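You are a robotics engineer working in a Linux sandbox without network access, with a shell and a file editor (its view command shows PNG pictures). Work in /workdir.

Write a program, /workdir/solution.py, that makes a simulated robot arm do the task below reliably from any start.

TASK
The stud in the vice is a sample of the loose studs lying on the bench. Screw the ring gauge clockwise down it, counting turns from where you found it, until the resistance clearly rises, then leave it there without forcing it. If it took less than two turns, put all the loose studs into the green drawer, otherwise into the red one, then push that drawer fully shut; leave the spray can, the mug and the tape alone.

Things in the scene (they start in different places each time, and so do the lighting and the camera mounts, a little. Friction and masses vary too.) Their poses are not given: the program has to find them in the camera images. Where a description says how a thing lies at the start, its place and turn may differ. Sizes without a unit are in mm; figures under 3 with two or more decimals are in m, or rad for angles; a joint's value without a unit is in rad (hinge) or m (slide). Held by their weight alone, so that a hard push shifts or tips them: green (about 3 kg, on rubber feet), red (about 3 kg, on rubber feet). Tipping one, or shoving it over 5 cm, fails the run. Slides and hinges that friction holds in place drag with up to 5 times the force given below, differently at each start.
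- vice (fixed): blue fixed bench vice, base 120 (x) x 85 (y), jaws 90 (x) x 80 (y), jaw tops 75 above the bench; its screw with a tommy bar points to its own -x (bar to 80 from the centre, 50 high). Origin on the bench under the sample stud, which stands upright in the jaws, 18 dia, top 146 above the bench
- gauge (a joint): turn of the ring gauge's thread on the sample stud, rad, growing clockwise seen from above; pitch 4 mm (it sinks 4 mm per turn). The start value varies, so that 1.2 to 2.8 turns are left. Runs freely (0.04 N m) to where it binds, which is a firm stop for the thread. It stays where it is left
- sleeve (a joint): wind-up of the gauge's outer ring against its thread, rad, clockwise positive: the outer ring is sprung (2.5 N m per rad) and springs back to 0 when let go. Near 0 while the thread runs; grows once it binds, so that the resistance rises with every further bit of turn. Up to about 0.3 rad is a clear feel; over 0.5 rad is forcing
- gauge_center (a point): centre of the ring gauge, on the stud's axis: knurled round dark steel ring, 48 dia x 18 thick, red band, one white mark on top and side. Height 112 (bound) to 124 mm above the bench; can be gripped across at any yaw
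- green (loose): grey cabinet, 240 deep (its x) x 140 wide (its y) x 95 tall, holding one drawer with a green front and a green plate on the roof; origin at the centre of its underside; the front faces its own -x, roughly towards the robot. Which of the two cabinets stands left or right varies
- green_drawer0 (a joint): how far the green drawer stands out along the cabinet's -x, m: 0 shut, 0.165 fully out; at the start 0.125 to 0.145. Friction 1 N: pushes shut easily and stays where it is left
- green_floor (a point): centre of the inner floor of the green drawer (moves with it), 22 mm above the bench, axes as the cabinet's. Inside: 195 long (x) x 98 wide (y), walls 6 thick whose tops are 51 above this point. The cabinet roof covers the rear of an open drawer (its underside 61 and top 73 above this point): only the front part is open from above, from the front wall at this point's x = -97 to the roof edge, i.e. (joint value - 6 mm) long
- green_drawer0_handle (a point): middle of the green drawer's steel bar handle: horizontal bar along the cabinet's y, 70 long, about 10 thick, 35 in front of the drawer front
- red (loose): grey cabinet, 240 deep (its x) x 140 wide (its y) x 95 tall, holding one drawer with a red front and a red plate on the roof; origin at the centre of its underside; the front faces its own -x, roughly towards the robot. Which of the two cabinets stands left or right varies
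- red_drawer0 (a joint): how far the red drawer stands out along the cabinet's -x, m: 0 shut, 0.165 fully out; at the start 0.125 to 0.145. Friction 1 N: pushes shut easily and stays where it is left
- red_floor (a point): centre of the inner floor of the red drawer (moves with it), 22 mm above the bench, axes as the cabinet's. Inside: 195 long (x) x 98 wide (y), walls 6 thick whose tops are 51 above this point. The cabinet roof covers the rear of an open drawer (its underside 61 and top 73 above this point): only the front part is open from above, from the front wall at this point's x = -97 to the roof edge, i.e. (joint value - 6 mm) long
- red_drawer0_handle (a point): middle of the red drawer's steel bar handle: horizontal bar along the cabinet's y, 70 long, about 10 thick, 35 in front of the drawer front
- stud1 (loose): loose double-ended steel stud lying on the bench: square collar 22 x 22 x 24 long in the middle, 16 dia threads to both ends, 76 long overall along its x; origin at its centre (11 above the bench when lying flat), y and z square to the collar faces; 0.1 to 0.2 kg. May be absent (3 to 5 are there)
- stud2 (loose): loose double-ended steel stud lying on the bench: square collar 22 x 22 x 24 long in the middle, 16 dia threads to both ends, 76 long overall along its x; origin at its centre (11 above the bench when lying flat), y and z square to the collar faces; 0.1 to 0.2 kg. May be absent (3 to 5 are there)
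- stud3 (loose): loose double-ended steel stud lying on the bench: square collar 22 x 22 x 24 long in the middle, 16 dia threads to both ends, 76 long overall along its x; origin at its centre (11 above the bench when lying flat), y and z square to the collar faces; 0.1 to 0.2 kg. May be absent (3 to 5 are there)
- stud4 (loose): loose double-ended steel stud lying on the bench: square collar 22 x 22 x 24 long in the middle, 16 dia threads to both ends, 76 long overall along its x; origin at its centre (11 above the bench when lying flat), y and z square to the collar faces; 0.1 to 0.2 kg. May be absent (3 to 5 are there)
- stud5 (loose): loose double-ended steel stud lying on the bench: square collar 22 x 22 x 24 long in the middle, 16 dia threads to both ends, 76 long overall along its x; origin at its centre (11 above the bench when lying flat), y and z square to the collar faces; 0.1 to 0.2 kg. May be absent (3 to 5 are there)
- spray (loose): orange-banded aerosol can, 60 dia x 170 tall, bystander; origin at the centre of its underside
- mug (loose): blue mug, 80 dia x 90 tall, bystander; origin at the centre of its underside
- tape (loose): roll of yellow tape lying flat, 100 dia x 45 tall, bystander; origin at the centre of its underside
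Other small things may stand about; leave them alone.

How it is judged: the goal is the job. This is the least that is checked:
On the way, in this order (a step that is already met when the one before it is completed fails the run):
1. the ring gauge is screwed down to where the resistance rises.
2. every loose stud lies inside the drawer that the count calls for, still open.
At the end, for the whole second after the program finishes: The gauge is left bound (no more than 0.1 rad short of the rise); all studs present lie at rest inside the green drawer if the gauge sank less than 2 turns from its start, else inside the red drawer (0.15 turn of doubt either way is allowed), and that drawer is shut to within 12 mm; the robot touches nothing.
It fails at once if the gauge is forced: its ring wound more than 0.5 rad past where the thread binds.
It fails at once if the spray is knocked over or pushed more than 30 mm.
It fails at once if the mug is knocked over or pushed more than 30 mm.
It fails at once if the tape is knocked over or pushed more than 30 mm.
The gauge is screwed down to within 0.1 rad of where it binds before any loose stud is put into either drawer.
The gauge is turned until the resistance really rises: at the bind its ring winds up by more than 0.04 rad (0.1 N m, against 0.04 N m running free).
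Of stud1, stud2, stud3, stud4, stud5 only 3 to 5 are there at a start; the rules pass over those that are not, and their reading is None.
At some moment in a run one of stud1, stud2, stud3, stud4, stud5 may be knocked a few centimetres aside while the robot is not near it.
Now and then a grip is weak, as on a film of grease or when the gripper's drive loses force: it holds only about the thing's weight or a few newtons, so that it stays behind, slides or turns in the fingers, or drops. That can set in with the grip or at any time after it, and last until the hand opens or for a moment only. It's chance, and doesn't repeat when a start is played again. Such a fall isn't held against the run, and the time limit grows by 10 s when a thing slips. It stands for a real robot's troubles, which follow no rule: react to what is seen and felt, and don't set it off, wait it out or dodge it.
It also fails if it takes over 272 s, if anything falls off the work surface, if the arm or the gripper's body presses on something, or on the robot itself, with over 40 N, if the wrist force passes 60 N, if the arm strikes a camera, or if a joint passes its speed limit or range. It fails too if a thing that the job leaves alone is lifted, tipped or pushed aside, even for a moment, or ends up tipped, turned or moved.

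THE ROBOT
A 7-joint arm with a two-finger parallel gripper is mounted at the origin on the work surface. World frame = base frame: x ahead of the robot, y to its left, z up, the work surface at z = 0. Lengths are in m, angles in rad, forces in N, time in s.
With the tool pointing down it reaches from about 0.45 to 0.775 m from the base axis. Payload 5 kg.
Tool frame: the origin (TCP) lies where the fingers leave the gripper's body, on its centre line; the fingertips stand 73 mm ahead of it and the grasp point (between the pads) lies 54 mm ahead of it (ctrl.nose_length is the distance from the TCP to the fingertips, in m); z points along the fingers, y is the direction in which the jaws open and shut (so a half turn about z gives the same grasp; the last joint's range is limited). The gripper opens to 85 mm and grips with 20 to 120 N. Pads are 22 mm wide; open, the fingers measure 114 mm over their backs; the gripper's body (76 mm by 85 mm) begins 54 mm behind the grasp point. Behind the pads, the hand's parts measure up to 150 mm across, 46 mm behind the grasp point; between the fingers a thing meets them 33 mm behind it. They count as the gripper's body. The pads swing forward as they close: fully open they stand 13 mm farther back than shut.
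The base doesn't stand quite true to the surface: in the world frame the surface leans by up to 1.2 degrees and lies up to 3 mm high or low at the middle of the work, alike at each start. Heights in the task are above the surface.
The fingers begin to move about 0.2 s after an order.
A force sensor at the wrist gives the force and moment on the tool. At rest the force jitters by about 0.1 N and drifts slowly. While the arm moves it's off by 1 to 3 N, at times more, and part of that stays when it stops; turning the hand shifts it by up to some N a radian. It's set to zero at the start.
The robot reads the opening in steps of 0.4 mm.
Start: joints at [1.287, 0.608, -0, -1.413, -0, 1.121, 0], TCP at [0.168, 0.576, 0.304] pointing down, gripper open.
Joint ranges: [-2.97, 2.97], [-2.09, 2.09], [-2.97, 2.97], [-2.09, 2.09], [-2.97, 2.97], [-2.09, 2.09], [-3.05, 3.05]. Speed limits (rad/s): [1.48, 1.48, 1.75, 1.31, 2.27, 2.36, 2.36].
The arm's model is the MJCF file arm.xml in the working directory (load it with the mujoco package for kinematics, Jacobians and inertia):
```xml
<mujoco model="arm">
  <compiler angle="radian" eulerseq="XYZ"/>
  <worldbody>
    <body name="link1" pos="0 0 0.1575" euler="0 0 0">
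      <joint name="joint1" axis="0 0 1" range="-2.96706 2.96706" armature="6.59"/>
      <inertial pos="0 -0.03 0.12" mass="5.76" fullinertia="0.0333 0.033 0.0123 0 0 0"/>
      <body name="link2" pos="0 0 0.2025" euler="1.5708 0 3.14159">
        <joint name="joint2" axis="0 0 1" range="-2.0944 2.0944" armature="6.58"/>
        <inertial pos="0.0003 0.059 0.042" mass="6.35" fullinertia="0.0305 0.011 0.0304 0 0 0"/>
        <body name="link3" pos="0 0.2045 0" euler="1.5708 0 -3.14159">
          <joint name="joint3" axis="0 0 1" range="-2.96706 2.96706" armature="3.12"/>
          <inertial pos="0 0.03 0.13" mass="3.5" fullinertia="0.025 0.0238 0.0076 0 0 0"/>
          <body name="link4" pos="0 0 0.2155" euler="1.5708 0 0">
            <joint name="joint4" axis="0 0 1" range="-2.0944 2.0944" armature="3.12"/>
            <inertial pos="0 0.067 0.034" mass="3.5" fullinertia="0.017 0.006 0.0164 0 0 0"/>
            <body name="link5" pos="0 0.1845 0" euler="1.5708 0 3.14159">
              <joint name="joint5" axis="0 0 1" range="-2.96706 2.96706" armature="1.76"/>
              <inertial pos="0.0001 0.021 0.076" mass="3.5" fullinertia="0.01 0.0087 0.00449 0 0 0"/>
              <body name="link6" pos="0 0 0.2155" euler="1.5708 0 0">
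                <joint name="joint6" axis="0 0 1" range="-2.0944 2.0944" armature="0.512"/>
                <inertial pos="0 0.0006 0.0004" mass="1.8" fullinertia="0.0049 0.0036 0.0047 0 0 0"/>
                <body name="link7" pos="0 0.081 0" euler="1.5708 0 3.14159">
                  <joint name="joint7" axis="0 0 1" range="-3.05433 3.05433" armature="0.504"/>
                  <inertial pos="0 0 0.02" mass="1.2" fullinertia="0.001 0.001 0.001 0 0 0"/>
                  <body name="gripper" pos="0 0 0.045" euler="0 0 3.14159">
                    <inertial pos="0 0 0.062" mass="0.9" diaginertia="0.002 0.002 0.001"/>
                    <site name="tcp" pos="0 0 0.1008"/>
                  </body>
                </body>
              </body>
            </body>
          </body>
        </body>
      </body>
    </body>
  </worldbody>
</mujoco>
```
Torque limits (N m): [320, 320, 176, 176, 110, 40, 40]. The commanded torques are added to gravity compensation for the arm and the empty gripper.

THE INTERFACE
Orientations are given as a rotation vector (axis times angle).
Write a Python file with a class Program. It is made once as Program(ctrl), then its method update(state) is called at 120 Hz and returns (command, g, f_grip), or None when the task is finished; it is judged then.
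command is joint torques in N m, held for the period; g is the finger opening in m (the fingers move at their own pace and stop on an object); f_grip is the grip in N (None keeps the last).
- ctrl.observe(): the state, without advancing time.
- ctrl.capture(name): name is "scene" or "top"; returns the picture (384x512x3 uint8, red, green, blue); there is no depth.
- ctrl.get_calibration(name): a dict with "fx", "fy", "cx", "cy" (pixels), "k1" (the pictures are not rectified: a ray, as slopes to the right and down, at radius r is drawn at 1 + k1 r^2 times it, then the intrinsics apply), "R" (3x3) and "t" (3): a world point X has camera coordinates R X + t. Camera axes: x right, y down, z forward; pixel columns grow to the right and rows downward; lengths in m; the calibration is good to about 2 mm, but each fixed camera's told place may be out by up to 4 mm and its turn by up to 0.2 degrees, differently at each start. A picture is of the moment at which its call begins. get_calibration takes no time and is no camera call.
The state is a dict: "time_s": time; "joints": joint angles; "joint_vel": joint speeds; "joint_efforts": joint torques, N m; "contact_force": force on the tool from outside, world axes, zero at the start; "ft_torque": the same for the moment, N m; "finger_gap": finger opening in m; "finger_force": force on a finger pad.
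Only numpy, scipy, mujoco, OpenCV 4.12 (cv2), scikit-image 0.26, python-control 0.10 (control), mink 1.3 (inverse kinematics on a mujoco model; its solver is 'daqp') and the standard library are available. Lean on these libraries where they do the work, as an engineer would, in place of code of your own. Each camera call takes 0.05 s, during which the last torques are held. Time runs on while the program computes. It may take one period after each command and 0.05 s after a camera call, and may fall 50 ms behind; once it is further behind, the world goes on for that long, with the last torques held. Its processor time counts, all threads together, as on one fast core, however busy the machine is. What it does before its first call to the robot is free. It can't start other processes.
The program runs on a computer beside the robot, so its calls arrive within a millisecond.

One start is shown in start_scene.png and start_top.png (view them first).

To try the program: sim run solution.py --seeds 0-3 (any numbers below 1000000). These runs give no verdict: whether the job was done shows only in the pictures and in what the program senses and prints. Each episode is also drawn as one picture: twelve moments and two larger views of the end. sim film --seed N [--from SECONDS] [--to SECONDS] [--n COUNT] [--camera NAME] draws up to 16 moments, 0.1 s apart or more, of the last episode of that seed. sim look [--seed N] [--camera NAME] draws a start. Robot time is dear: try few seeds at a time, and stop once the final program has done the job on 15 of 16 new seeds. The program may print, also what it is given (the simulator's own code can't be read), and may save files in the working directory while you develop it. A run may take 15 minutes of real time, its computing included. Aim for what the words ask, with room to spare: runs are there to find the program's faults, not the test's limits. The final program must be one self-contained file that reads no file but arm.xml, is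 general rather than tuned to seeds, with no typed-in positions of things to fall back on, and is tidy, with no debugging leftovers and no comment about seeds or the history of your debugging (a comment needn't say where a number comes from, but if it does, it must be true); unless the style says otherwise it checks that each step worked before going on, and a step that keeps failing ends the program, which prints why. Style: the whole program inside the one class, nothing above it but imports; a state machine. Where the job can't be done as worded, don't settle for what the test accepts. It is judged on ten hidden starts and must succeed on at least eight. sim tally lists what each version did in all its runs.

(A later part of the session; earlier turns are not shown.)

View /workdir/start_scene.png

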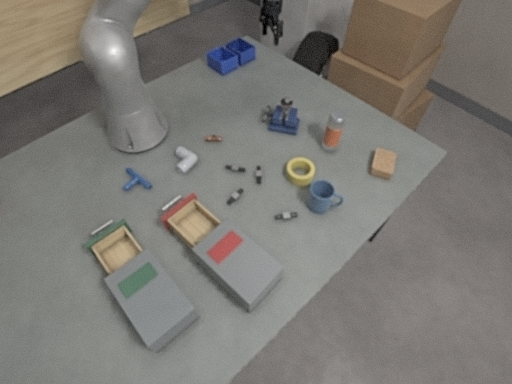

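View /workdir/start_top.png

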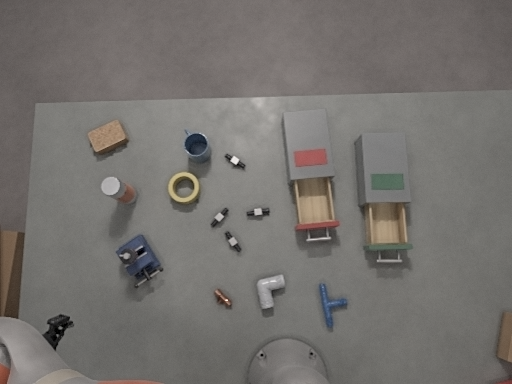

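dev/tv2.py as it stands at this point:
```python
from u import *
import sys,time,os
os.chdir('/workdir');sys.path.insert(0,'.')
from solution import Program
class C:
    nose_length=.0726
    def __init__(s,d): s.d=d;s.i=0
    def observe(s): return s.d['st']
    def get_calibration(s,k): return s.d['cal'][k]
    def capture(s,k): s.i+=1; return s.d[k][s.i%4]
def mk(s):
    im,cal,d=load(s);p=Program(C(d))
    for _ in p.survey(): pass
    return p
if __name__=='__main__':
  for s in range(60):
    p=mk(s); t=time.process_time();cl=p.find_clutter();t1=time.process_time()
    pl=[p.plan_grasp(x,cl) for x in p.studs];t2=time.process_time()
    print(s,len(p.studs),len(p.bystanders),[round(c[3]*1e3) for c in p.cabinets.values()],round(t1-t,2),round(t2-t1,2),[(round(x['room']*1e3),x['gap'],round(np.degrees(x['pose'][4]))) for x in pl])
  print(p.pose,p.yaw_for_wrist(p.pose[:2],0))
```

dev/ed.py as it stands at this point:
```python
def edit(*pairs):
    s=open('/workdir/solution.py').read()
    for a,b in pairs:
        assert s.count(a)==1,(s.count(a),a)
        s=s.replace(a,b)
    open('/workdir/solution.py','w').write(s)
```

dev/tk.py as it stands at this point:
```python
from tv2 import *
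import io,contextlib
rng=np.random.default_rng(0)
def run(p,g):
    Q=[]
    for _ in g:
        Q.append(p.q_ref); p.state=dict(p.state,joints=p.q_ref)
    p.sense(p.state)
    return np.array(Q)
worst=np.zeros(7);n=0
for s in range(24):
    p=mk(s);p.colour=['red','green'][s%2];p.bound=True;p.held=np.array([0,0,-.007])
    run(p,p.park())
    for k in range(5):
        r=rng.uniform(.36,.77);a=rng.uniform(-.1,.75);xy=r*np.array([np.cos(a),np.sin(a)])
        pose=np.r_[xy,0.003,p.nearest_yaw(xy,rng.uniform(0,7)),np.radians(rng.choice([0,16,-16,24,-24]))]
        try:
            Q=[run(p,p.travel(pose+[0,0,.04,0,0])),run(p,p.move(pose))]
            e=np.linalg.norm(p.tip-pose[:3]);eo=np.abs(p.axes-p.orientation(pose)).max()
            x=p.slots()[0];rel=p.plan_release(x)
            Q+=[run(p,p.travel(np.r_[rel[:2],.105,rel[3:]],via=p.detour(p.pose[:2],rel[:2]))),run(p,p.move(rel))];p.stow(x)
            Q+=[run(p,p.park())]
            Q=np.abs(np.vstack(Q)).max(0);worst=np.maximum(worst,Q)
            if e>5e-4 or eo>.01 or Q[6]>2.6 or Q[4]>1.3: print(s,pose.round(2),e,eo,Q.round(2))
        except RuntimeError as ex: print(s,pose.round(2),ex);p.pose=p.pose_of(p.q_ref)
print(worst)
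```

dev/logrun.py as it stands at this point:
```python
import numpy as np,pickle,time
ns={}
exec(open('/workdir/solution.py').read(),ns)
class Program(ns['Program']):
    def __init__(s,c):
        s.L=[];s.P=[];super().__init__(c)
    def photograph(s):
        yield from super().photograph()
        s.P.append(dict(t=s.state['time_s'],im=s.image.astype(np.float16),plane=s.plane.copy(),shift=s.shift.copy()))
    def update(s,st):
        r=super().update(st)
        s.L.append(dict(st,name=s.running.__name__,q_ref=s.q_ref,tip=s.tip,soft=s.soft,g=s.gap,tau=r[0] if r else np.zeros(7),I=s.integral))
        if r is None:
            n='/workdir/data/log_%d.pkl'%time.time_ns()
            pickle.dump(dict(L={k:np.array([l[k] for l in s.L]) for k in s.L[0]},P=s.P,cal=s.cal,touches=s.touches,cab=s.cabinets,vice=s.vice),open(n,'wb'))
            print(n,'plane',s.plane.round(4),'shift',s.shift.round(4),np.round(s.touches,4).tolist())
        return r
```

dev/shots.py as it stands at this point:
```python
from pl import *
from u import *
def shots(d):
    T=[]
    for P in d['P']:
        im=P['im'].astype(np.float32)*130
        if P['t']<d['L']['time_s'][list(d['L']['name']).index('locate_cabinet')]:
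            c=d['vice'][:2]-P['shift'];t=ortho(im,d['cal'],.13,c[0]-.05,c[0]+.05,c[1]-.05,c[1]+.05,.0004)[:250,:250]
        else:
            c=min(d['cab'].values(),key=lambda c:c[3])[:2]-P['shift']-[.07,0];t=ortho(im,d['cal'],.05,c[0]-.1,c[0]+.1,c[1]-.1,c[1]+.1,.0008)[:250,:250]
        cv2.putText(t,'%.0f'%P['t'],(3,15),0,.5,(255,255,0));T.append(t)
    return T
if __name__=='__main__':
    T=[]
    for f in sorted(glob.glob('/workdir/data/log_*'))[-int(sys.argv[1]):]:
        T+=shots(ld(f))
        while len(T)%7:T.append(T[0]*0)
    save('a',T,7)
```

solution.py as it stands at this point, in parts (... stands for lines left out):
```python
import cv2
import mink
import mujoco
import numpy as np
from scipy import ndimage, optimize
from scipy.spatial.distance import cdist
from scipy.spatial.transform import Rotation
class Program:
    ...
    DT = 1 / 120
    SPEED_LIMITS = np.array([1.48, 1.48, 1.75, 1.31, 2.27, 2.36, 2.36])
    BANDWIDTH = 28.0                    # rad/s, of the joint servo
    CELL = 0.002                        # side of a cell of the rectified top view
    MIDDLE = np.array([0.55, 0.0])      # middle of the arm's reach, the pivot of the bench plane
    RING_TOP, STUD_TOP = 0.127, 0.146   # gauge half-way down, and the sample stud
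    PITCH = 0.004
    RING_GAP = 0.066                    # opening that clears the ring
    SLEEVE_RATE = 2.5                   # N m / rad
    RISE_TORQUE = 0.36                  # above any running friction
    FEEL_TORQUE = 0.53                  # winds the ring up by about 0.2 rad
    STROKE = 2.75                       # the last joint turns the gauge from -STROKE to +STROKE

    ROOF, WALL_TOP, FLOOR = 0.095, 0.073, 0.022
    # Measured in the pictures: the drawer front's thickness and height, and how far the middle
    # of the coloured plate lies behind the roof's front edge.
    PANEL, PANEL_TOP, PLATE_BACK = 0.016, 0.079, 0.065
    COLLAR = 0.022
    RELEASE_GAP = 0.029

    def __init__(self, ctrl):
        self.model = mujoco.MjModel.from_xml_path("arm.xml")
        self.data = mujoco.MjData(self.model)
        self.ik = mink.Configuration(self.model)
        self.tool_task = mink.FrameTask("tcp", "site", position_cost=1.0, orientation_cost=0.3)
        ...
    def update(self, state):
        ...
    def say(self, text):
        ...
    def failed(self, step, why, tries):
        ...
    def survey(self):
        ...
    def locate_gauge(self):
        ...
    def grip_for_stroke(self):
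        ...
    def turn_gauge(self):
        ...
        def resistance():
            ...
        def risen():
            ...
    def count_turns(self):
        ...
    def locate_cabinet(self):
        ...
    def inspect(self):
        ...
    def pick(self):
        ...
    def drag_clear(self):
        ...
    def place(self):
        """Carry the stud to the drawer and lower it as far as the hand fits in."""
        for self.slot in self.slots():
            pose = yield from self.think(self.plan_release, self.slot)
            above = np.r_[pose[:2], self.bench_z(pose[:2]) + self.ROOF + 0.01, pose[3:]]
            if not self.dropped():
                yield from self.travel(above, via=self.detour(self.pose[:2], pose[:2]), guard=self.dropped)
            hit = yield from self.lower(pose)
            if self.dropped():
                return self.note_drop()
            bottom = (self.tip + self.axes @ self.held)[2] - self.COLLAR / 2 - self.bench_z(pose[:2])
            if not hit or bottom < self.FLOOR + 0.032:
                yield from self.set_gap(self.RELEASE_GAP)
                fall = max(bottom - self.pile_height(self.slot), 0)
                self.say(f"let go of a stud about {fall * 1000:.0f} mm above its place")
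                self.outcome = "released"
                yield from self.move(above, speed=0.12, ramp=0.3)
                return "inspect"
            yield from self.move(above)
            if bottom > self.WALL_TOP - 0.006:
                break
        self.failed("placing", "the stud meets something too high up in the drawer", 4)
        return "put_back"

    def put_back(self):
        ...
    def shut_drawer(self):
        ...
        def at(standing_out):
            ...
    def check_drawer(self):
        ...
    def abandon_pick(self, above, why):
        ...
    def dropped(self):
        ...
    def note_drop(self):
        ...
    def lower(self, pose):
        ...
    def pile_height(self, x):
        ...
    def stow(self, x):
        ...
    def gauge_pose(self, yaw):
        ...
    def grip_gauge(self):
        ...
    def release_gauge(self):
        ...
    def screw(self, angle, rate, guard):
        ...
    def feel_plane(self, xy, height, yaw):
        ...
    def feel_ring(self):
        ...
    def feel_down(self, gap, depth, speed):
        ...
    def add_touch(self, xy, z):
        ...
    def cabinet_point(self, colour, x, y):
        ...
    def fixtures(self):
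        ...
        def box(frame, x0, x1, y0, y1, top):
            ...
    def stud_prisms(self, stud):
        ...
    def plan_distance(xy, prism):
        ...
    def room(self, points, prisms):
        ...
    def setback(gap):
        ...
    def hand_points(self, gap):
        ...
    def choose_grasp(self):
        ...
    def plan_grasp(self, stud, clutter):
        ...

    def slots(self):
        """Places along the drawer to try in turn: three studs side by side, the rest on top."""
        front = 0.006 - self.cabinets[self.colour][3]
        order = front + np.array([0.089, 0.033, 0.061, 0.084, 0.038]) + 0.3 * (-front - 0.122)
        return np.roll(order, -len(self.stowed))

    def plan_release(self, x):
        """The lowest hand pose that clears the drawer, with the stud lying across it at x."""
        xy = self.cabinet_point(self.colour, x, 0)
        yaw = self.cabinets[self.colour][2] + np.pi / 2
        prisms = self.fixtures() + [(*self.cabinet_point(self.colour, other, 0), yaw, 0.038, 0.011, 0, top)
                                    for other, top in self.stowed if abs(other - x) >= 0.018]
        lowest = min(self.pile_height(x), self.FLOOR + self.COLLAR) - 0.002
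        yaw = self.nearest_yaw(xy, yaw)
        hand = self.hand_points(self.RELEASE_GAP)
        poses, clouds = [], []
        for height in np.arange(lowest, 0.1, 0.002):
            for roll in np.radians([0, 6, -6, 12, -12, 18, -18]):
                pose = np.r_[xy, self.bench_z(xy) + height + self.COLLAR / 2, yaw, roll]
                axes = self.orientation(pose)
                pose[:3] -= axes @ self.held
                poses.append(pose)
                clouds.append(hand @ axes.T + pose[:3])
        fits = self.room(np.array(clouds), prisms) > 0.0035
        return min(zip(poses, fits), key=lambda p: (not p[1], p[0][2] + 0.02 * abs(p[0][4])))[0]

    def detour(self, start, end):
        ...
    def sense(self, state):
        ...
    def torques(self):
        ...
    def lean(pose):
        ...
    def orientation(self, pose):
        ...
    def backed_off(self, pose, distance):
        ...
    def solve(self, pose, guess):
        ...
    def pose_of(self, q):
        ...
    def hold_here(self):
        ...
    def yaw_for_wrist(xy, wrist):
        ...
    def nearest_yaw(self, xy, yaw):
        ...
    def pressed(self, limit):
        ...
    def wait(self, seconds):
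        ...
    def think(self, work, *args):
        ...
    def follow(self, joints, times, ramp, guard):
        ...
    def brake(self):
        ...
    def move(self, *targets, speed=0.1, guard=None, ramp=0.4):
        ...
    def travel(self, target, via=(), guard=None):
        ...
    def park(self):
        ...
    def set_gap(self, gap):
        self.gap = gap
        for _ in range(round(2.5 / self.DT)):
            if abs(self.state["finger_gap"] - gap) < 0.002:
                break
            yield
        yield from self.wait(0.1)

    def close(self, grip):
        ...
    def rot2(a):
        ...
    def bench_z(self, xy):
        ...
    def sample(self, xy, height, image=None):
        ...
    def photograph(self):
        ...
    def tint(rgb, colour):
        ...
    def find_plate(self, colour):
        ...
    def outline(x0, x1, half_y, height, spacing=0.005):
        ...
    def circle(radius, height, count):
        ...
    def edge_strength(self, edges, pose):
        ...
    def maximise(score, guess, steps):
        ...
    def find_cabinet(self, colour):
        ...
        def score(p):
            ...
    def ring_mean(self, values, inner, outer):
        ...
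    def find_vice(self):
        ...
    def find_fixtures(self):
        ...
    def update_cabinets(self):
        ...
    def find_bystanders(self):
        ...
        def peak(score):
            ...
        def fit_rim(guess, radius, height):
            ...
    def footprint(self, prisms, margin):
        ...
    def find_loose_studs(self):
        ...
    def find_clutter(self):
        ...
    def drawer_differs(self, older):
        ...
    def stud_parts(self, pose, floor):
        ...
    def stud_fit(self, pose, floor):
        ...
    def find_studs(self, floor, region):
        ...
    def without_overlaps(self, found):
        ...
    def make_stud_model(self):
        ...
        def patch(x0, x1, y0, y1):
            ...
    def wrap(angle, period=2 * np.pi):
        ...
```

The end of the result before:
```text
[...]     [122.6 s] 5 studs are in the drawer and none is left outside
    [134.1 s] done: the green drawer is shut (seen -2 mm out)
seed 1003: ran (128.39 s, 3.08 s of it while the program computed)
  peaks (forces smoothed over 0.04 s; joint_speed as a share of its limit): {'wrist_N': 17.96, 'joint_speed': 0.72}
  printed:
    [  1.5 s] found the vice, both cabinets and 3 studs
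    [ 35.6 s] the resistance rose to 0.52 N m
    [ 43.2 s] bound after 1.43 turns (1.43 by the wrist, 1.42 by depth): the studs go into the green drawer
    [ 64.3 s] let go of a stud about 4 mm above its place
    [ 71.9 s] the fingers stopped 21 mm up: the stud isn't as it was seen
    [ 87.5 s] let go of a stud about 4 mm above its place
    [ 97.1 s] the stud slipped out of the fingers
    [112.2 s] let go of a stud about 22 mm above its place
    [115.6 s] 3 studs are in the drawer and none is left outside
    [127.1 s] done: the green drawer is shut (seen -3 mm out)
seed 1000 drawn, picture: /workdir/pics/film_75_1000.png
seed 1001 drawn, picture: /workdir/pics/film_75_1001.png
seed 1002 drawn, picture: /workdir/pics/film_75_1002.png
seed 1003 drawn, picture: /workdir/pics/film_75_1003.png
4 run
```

```bash
cd /workdir/dev; cat > tr.py <<'E'
from tv2 import *
import solution,inspect,textwrap
p=mk(2);p.colour='red';p.held=np.array([0,0,-.007])
src=textwrap.dedent(inspect.getsource(Program.plan_release))
for rolls in ('[0, 6, -6, 12, -12, 18, -18]','[0, 6, -6, 12, -12, 18, -18,24,-24,30,-30]'):
  ns={'np':np};exec(src.replace('[0, 6, -6, 12, -12, 18, -18]',rolls),ns)
  for out in (.122,.127,.135,.145):
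    p.cabinets['red'][3]=out;o=[]
    for d in np.arange(.022,out-.03,.005):
        r=ns['plan_release'](p,-out+.006+d);o.append('%d:%d(%d)'%(d*1e3,((r[:3]+p.orientation(r)@p.held)[2]-.033)*1e3,np.degrees(r[4])))
    print(out,*o)
E
python tr.py
```

View /workdir/pics/film_75_1003.png

```text
[  0.5 s] found the vice, both cabinets and 4 studs
0.122 22:50(-12) 27:52(0) 32:44(-12) 37:4(-12) 42:4(-6) 47:2(-6) 52:-2(0) 57:-2(6) 62:-2(6) 67:-2(12) 72:-2(12) 77:0(18) 82:20(18) 87:66(12) 92:66(12)
0.127 22:50(-12) 27:52(0) 32:44(-12) 37:0(-12) 42:4(-6) 47:-2(-6) 52:-2(0) 57:-2(0) 62:-2(6) 67:-2(6) 72:-2(12) 77:-2(12) 82:-2(18) 87:20(18) 92:66(12) 97:66(12)
0.135 22:50(-12) 27:52(0) 32:44(-12) 37:0(-12) 42:-2(-12) 47:-2(-6) 52:-2(0) 57:-2(0) 62:-2(0) 67:-2(0) 72:-2(6) 77:-2(6) 82:-2(12) 87:-2(12) 92:-2(18) 97:66(12) 102:66(12)
0.145 22:50(-12) 27:52(0) 32:44(-12) 37:0(-12) 42:-2(-12) 47:-2(-6) 52:-2(0) 57:-2(0) 62:-2(0) 67:-2(0) 72:-2(0) 77:-2(0) 82:-2(6) 87:-2(6) 92:-2(12) 97:-2(12) 102:-2(18) 107:66(12) 112:66(12)
0.122 22:44(-24) 27:38(-24) 32:38(-24) 37:4(-12) 42:4(-6) 47:2(-6) 52:-2(0) 57:-2(6) 62:-2(6) 67:-2(12) 72:-2(12) 77:0(18) 82:6(24) 87:60(24) 92:60(24)
0.127 22:44(-24) 27:38(-24) 32:34(-29) 37:0(-12) 42:4(-6) 47:-2(-6) 52:-2(0) 57:-2(0) 62:-2(6) 67:-2(6) 72:-2(12) 77:-2(12) 82:-2(18) 87:0(24) 92:60(24) 97:60(24)
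0.135 22:44(-24) 27:38(-24) 32:28(-29) 37:0(-12) 42:-2(-12) 47:-2(-6) 52:-2(0) 57:-2(0) 62:-2(0) 67:-2(0) 72:-2(6) 77:-2(6) 82:-2(12) 87:-2(12) 92:-2(18) 97:6(29) 102:60(24)
0.145 22:44(-24) 27:38(-24) 32:-2(-29) 37:0(-12) 42:-2(-12) 47:-2(-6) 52:-2(0) 57:-2(0) 62:-2(0) 67:-2(0) 72:-2(0) 77:-2(0) 82:-2(6) 87:-2(6) 92:-2(12) 97:-2(12) 102:-2(18) 107:-2(29) 112:60(24)
```

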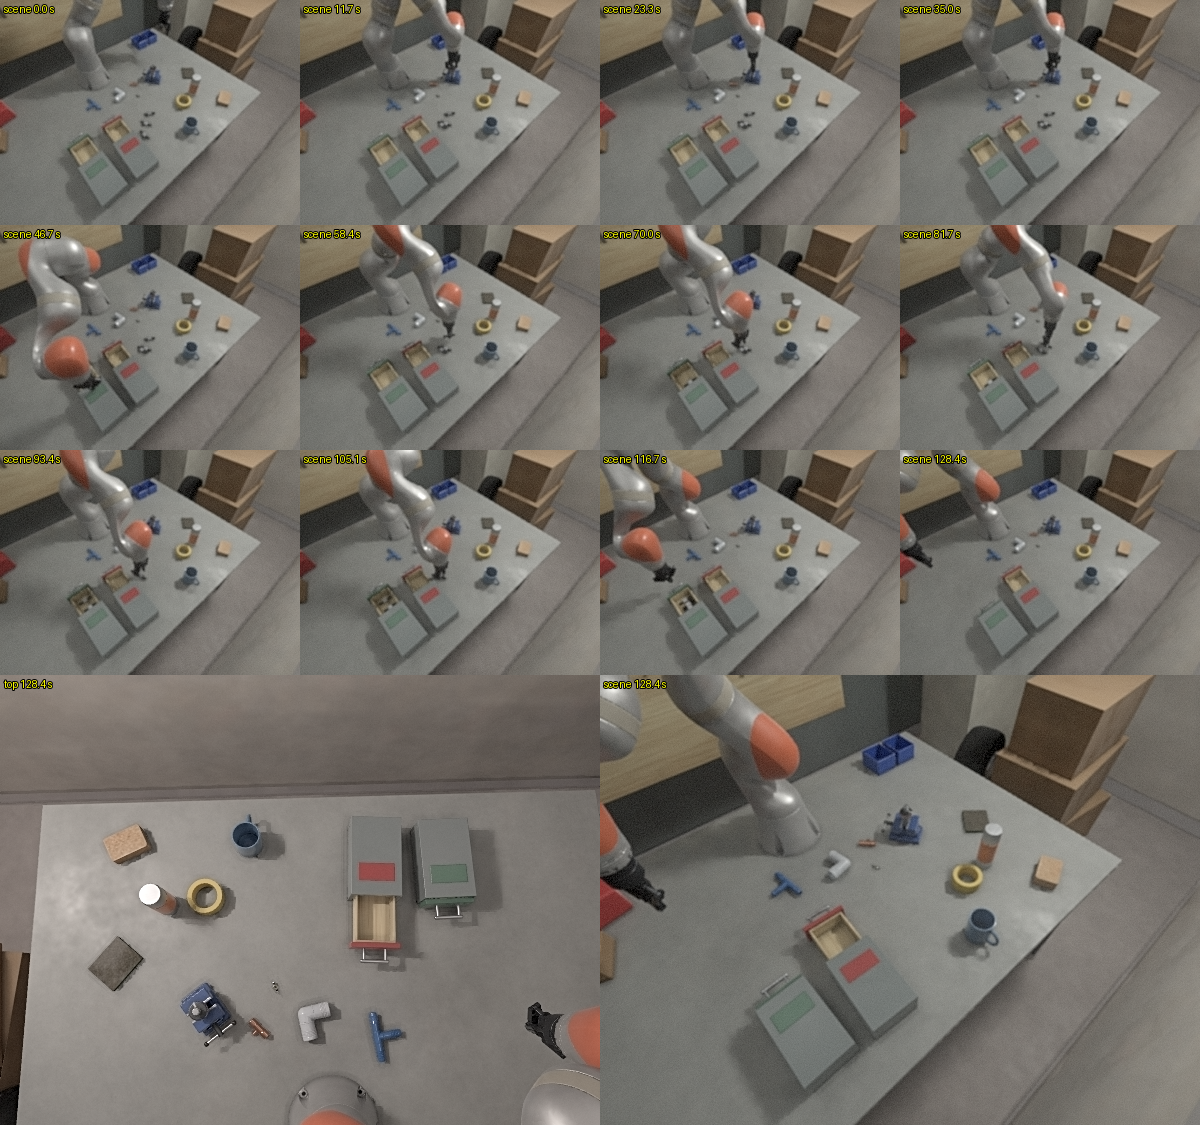

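```bash
cd /workdir/dev; python - <<'E'
from ed import edit
s=open('../solution.py').read()
def between(a,b): return s[s.index(a):s.index(b)]
edit((between('        front = 0.006 - self.cabinets[self.colour][3]','    def plan_release'),'''        # The fingers need about 34 mm to the front wall and to the roof's edge.
        opening = self.cabinets[self.colour][3] - 0.006
        pitch = np.clip(opening / 2 - 0.034, 0.025, 0.029)
        order = -opening / 2 + np.array([pitch, -pitch, 0, pitch - 0.003, 0.003 - pitch])
        return np.roll(order, -len(self.stowed))

'''),
('RELEASE_GAP = 0.029','RELEASE_GAP = 0.027'),
('[0, 6, -6, 12, -12, 18, -18]','[0, 6, -6, 12, -12, 18, -18, 24, -24]'),
('prisms) > 0.0035','prisms) > 0.0025'),
('''                yield from self.move(above, speed=0.12, ramp=0.3)
''','''                clear = self.backed_off(self.pose, 0.02)
                yield from self.move(clear, np.r_[clear[:2], above[2:]], speed=0.08, ramp=0.2)
'''),
('if abs(self.state["finger_gap"] - gap) < 0.002:','if abs(self.state["finger_gap"] - gap) < 0.001:'),
)
E
python - <<'E'
from tv2 import *
for s,c in((2,'red'),(2,'green'),(18,'red')):
 p=mk(s);p.colour=c
 for held in (-.007,-.003):
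  p.held=np.array([0.005,0,held])
  for out in (.122,.125,.128,.135,.145):
    p.cabinets[c][3]=out;o=[];p.stowed=[]
    for k in range(5):
        x=p.slots()[0];r=p.plan_release(x);o.append('%d:%d(%d)'%(x*1e3,((r[:3]+p.orientation(r)@p.held)[2]-.011-p.pile_height(x))*1e3,np.degrees(r[4])));p.stow(x)
    print(held,out,*o)
E
python tk.py | grep -v found;  cd ..; rm data/log_*; sim run dev/logrun.py --seeds 1001,15,46,33
```

```text
[  0.5 s] found the vice, both cabinets and 4 studs
-0.007 0.122 -32:4(24) -82:6(-12) -57:22(0) -35:4(12) -80:0(0)
-0.007 0.125 -34:-2(18) -84:6(-12) -59:22(0) -37:4(12) -81:0(0)
-0.007 0.128 -34:-2(18) -88:6(-12) -61:22(0) -37:4(12) -84:0(0)
-0.007 0.135 -35:-2(18) -93:0(-12) -64:22(0) -38:4(6) -90:0(0)
-0.007 0.145 -40:-2(12) -98:-2(-12) -69:22(0) -43:2(6) -95:0(0)
-0.003 0.122 -32:-2(18) -82:2(-12) -57:18(0) -35:2(12) -80:-2(0)
-0.003 0.125 -34:-2(18) -84:-2(-12) -59:18(0) -37:2(12) -81:-2(0)
-0.003 0.128 -34:-2(18) -88:-2(-12) -61:18(0) -37:2(12) -84:-2(0)
-0.003 0.135 -35:-2(18) -93:-2(-12) -64:18(0) -38:0(6) -90:-2(0)
-0.003 0.145 -40:-1(12) -98:0(-6) -69:18(0) -43:-2(6) -95:-2(0)
[  0.5 s] found the vice, both cabinets and 4 studs
-0.007 0.122 -32:4(24) -82:6(-12) -57:22(0) -35:4(12) -80:0(0)
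-0.007 0.125 -34:-2(18) -84:6(-12) -59:22(0) -37:4(12) -81:0(0)
-0.007 0.128 -34:-2(18) -88:6(-12) -61:22(0) -37:4(12) -84:0(0)
-0.007 0.135 -35:-2(18) -93:0(-12) -64:22(0) -38:4(6) -90:0(0)
-0.007 0.145 -40:-2(12) -98:-2(-12) -69:22(0) -43:2(6) -95:0(0)
-0.003 0.122 -32:-2(18) -82:2(-12) -57:18(0) -35:2(12) -80:-2(0)
-0.003 0.125 -34:-2(18) -84:-2(-12) -59:18(0) -37:2(12) -81:-2(0)
-0.003 0.128 -34:-2(18) -88:-1(-12) -61:18(0) -37:2(12) -84:-2(0)
-0.003 0.135 -35:-2(18) -93:-2(-12) -64:18(0) -38:0(6) -90:-2(0)
-0.003 0.145 -40:-2(12) -98:0(-6) -69:18(0) -43:-2(6) -95:-2(0)
[  0.5 s] found the vice, both cabinets and 5 studs
-0.007 0.122 -32:4(24) -82:6(-12) -57:22(0) -35:4(12) -80:0(0)
-0.007 0.125 -34:-2(18) -84:6(-12) -59:22(0) -37:4(12) -81:0(0)
-0.007 0.128 -34:-2(18) -88:6(-12) -61:22(0) -37:4(12) -84:0(0)
-0.007 0.135 -35:-2(18) -93:0(-12) -64:22(0) -38:4(6) -90:0(0)
-0.007 0.145 -40:-2(12) -98:-2(-12) -69:22(0) -43:2(6) -95:0(0)
-0.003 0.122 -32:-2(18) -82:2(-12) -57:18(0) -35:2(12) -80:-2(0)
-0.003 0.125 -34:-2(18) -84:-2(-12) -59:18(0) -37:2(12) -81:-2(0)
-0.003 0.128 -34:-2(18) -88:-1(-12) -61:18(0) -37:2(12) -84:-2(0)
-0.003 0.135 -35:-2(18) -93:-2(-12) -64:18(0) -38:0(6) -90:-2(0)
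-0.003 0.145 -40:-2(12) -98:0(-6) -69:18(0) -43:-2(6) -95:-2(0)
[1.13315231 1.45064048 0.36631792 2.07023676 0.65294962 1.72314684
 1.57015974]
seed 1001: ran (149.37 s, 2.84 s of it while the program computed)
  peaks (forces smoothed over 0.04 s; joint_speed as a share of its limit): {'wrist_N': 13.5, 'joint_speed': 0.72}
  printed:
    [  1.4 s] found the vice, both cabinets and 5 studs
    [ 46.6 s] the resistance rose to 0.52 N m
    [ 54.7 s] bound after 2.41 turns (2.41 by the wrist, 2.40 by depth): the studs go into the red drawer
    [ 74.9 s] let go of a stud about 5 mm above its place
    [ 89.3 s] let go of a stud about 8 mm above its place
    [103.9 s] let go of a stud about 22 mm above its place
    [117.9 s] let go of a stud about 6 mm above its place
    [132.7 s] let go of a stud about 2 mm above its place
    [136.3 s] 5 studs are in the drawer and none is left outside
    [148.0 s] done: the red drawer is shut (seen -2 mm out)
    /workdir/data/log_1799224457264010306.pkl plane [ 0.0021 -0.0092  0.0012] shift [-0.0013  0.0056] [[0.4305, 0.4082, 0.0037], [0.6049, -0.2075, 0.0014], [0.6318, 0.0003, 0.0012], [0.5124, -0.0496, 0.0024], [0.4037, 0.1636, 0.0038], [0.5453, 0.0575, 0.0022], [0.5589, 0.1678, 0.0021]]
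seed 15: ran (138.01 s, 3.61 s of it while the program computed)
  peaks (forces smoothed over 0.04 s; joint_speed as a share of its limit): {'wrist_N': 13.73, 'joint_speed': 0.72}
  printed:
    [  1.5 s] found the vice, both cabinets and 5 studs
    [ 35.2 s] the resistance rose to 0.52 N m
    [ 42.3 s] bound after 1.30 turns (1.30 by the wrist, 1.30 by depth): the studs go into the green drawer
    [ 62.8 s] let go of a stud about 5 mm above its place
    [ 77.4 s] let go of a stud about 8 mm above its place
    [ 92.0 s] let go of a stud about 22 mm above its place
    [107.0 s] let go of a stud about 4 mm above its place
    [121.2 s] let go of a stud about 4 mm above its place
    [124.9 s] 5 studs are in the drawer and none is left outside
    [136.6 s] done: the green drawer is shut (seen 1 mm out)
    /workdir/data/log_1799224459673053959.pkl plane [ 0.0021 -0.0101  0.001 ] shift [ 0.001  -0.0003] [[0.3995, 0.3512, 0.004], [0.6385, -0.1391, 0.0011], [0.7032, 0.0179, 0.0005], [0.4407, 0.0072, 0.0034], [0.519, 0.092, 0.0025]]
seed 46: ran (144.41 s, 2.75 s of it while the program computed)
  peaks (forces smoothed over 0.04 s; joint_speed as a share of its limit): {'wrist_N': 13.89, 'joint_speed': 0.72}
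  printed:
    [  1.5 s] found the vice, both cabinets and 4 studs
    [ 54.7 s] the resistance rose to 0.52 N m
    [ 60.7 s] bound after 2.73 turns (2.73 by the wrist, 2.71 by depth): the studs go into the red drawer
    [ 81.9 s] let go of a stud about 3 mm above its place
    [ 97.2 s] let go of a stud about 4 mm above its place
    [112.0 s] let go of a stud about 22 mm above its place
    [126.9 s] let go of a stud about 3 mm above its place
    [130.6 s] 4 studs are in the drawer and none is left outside
    [143.0 s] done: the red drawer is shut (seen -3 mm out)
    /workdir/data/log_1799224456590180604.pkl plane [ 0.002  -0.0093  0.0008] shift [0.0004 0.0024] [[0.5669, 0.3531, 0.0021], [0.6453, -0.1028, 0.0011], [0.6585, 0.2338, 0.0011], [0.598, 0.0679, 0.0016], [0.4764, 0.1801, 0.0032]]
seed 33: ran (169.04 s, 4.14 s of it while the program computed)
  peaks (forces smoothed over 0.04 s; joint_speed as a share of its limit): {'wrist_N': 13.67, 'joint_speed': 0.72}
  printed:
    [  1.4 s] found the vice, both cabinets and 5 studs
    [ 46.0 s] the resistance rose to 0.53 N m
    [ 53.5 s] bound after 2.26 turns (2.26 by the wrist, 2.25 by depth): the studs go into the red drawer
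    [ 68.4 s] the stud slipped out of the fingers
    [ 83.4 s] let go of a stud about 5 mm above its place
    [ 93.5 s] the stud slipped out of the fingers
    [108.5 s] let go of a stud about 3 mm above its place
    [123.8 s] let go of a stud about 22 mm above its place
    [137.6 s] let go of a stud about 4 mm above its place
    [151.8 s] let go of a stud about 1 mm above its place
    [155.4 s] 5 studs are in the drawer and none is left outside
    [167.6 s] done: the red drawer is shut (seen -2 mm out)
    /workdir/data/log_1799224491232397482.pkl plane [ 0.0021 -0.0075  0.0016] shift [0.0003 0.0002] [[0.4422, 0.3729, 0.0036], [0.6338, -0.1754, 0.0012], [0.5441, 0.0902, 0.0023], [0.544, 0.0904, 0.0023], [0.4859, 0.247, 0.003], [0.5823, -0.0357, 0.0018], [0.4738, -0.0386, 0.0029]]
seed 15 drawn, picture: /workdir/pics/film_79_15.png
seed 33 drawn, picture: /workdir/pics/film_79_33.png
seed 46 drawn, picture: /workdir/pics/film_79_46.png
seed 1001 drawn, picture: /workdir/pics/film_79_1001.png
4 run
```

```bash
cd /workdir/dev; python - <<'E'
from shots import *
T=[]
for f in sorted(glob.glob('/workdir/data/log_*')):
    d=ld(f);T+=([np.zeros((250,250,3),np.float32)]*3+shots(d))[-7:]
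    L=d['L'];F=L['contact_force'];k=np.ones(5)/5
    for n in ('place','pick','turn_gauge','shut_drawer','locate_gauge'):
        m=np.nonzero(L['name']==n)[0];x=F[m]-np.median(F[m],0);print(n,np.convolve(np.linalg.norm(x,axis=1),k).max().round(1),end='; ')
    m=L['name']=='turn_gauge';print('Mz',L['ft_torque'][m,2].max().round(2),'q',np.abs(L['joints']).max(0).round(2))
    # displacement of everything outside the studs: first picture against last
save('a',T,7)
T=[]
for f in sorted(glob.glob('/workdir/data/log_*')):
    d=ld(f);a,b=[P['im'].astype(np.float32) for P in(d['P'][1],d['P'][-1])];T.append(cv2.resize(128+(b-a)[90:340,60:450]*250,None,fx=2,fy=2))
save('b',T,2)
E
```

View /workdir/pics/a.png

View /workdir/pics/b.png

```text
place 13.5; pick 12.8; turn_gauge 3.5; shut_drawer 12.3; locate_gauge 6.2; Mz 0.55 q [1.29 1.13 0.11 2.05 0.23 1.13 2.75]
place 7.4; pick 16.1; turn_gauge 3.9; shut_drawer 12.4; locate_gauge 7.7; Mz 0.54 q [1.29 1.   0.15 2.04 0.28 1.12 2.75]
place 8.5; pick 18.4; turn_gauge 3.4; shut_drawer 11.4; locate_gauge 8.4; Mz 0.52 q [1.29 1.14 0.1  2.04 0.38 1.14 2.75]
place 10.7; pick 15.1; turn_gauge 3.1; shut_drawer 13.4; locate_gauge 8.9; Mz 0.54 q [1.29 0.93 0.08 2.05 0.2  1.12 2.75]
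```

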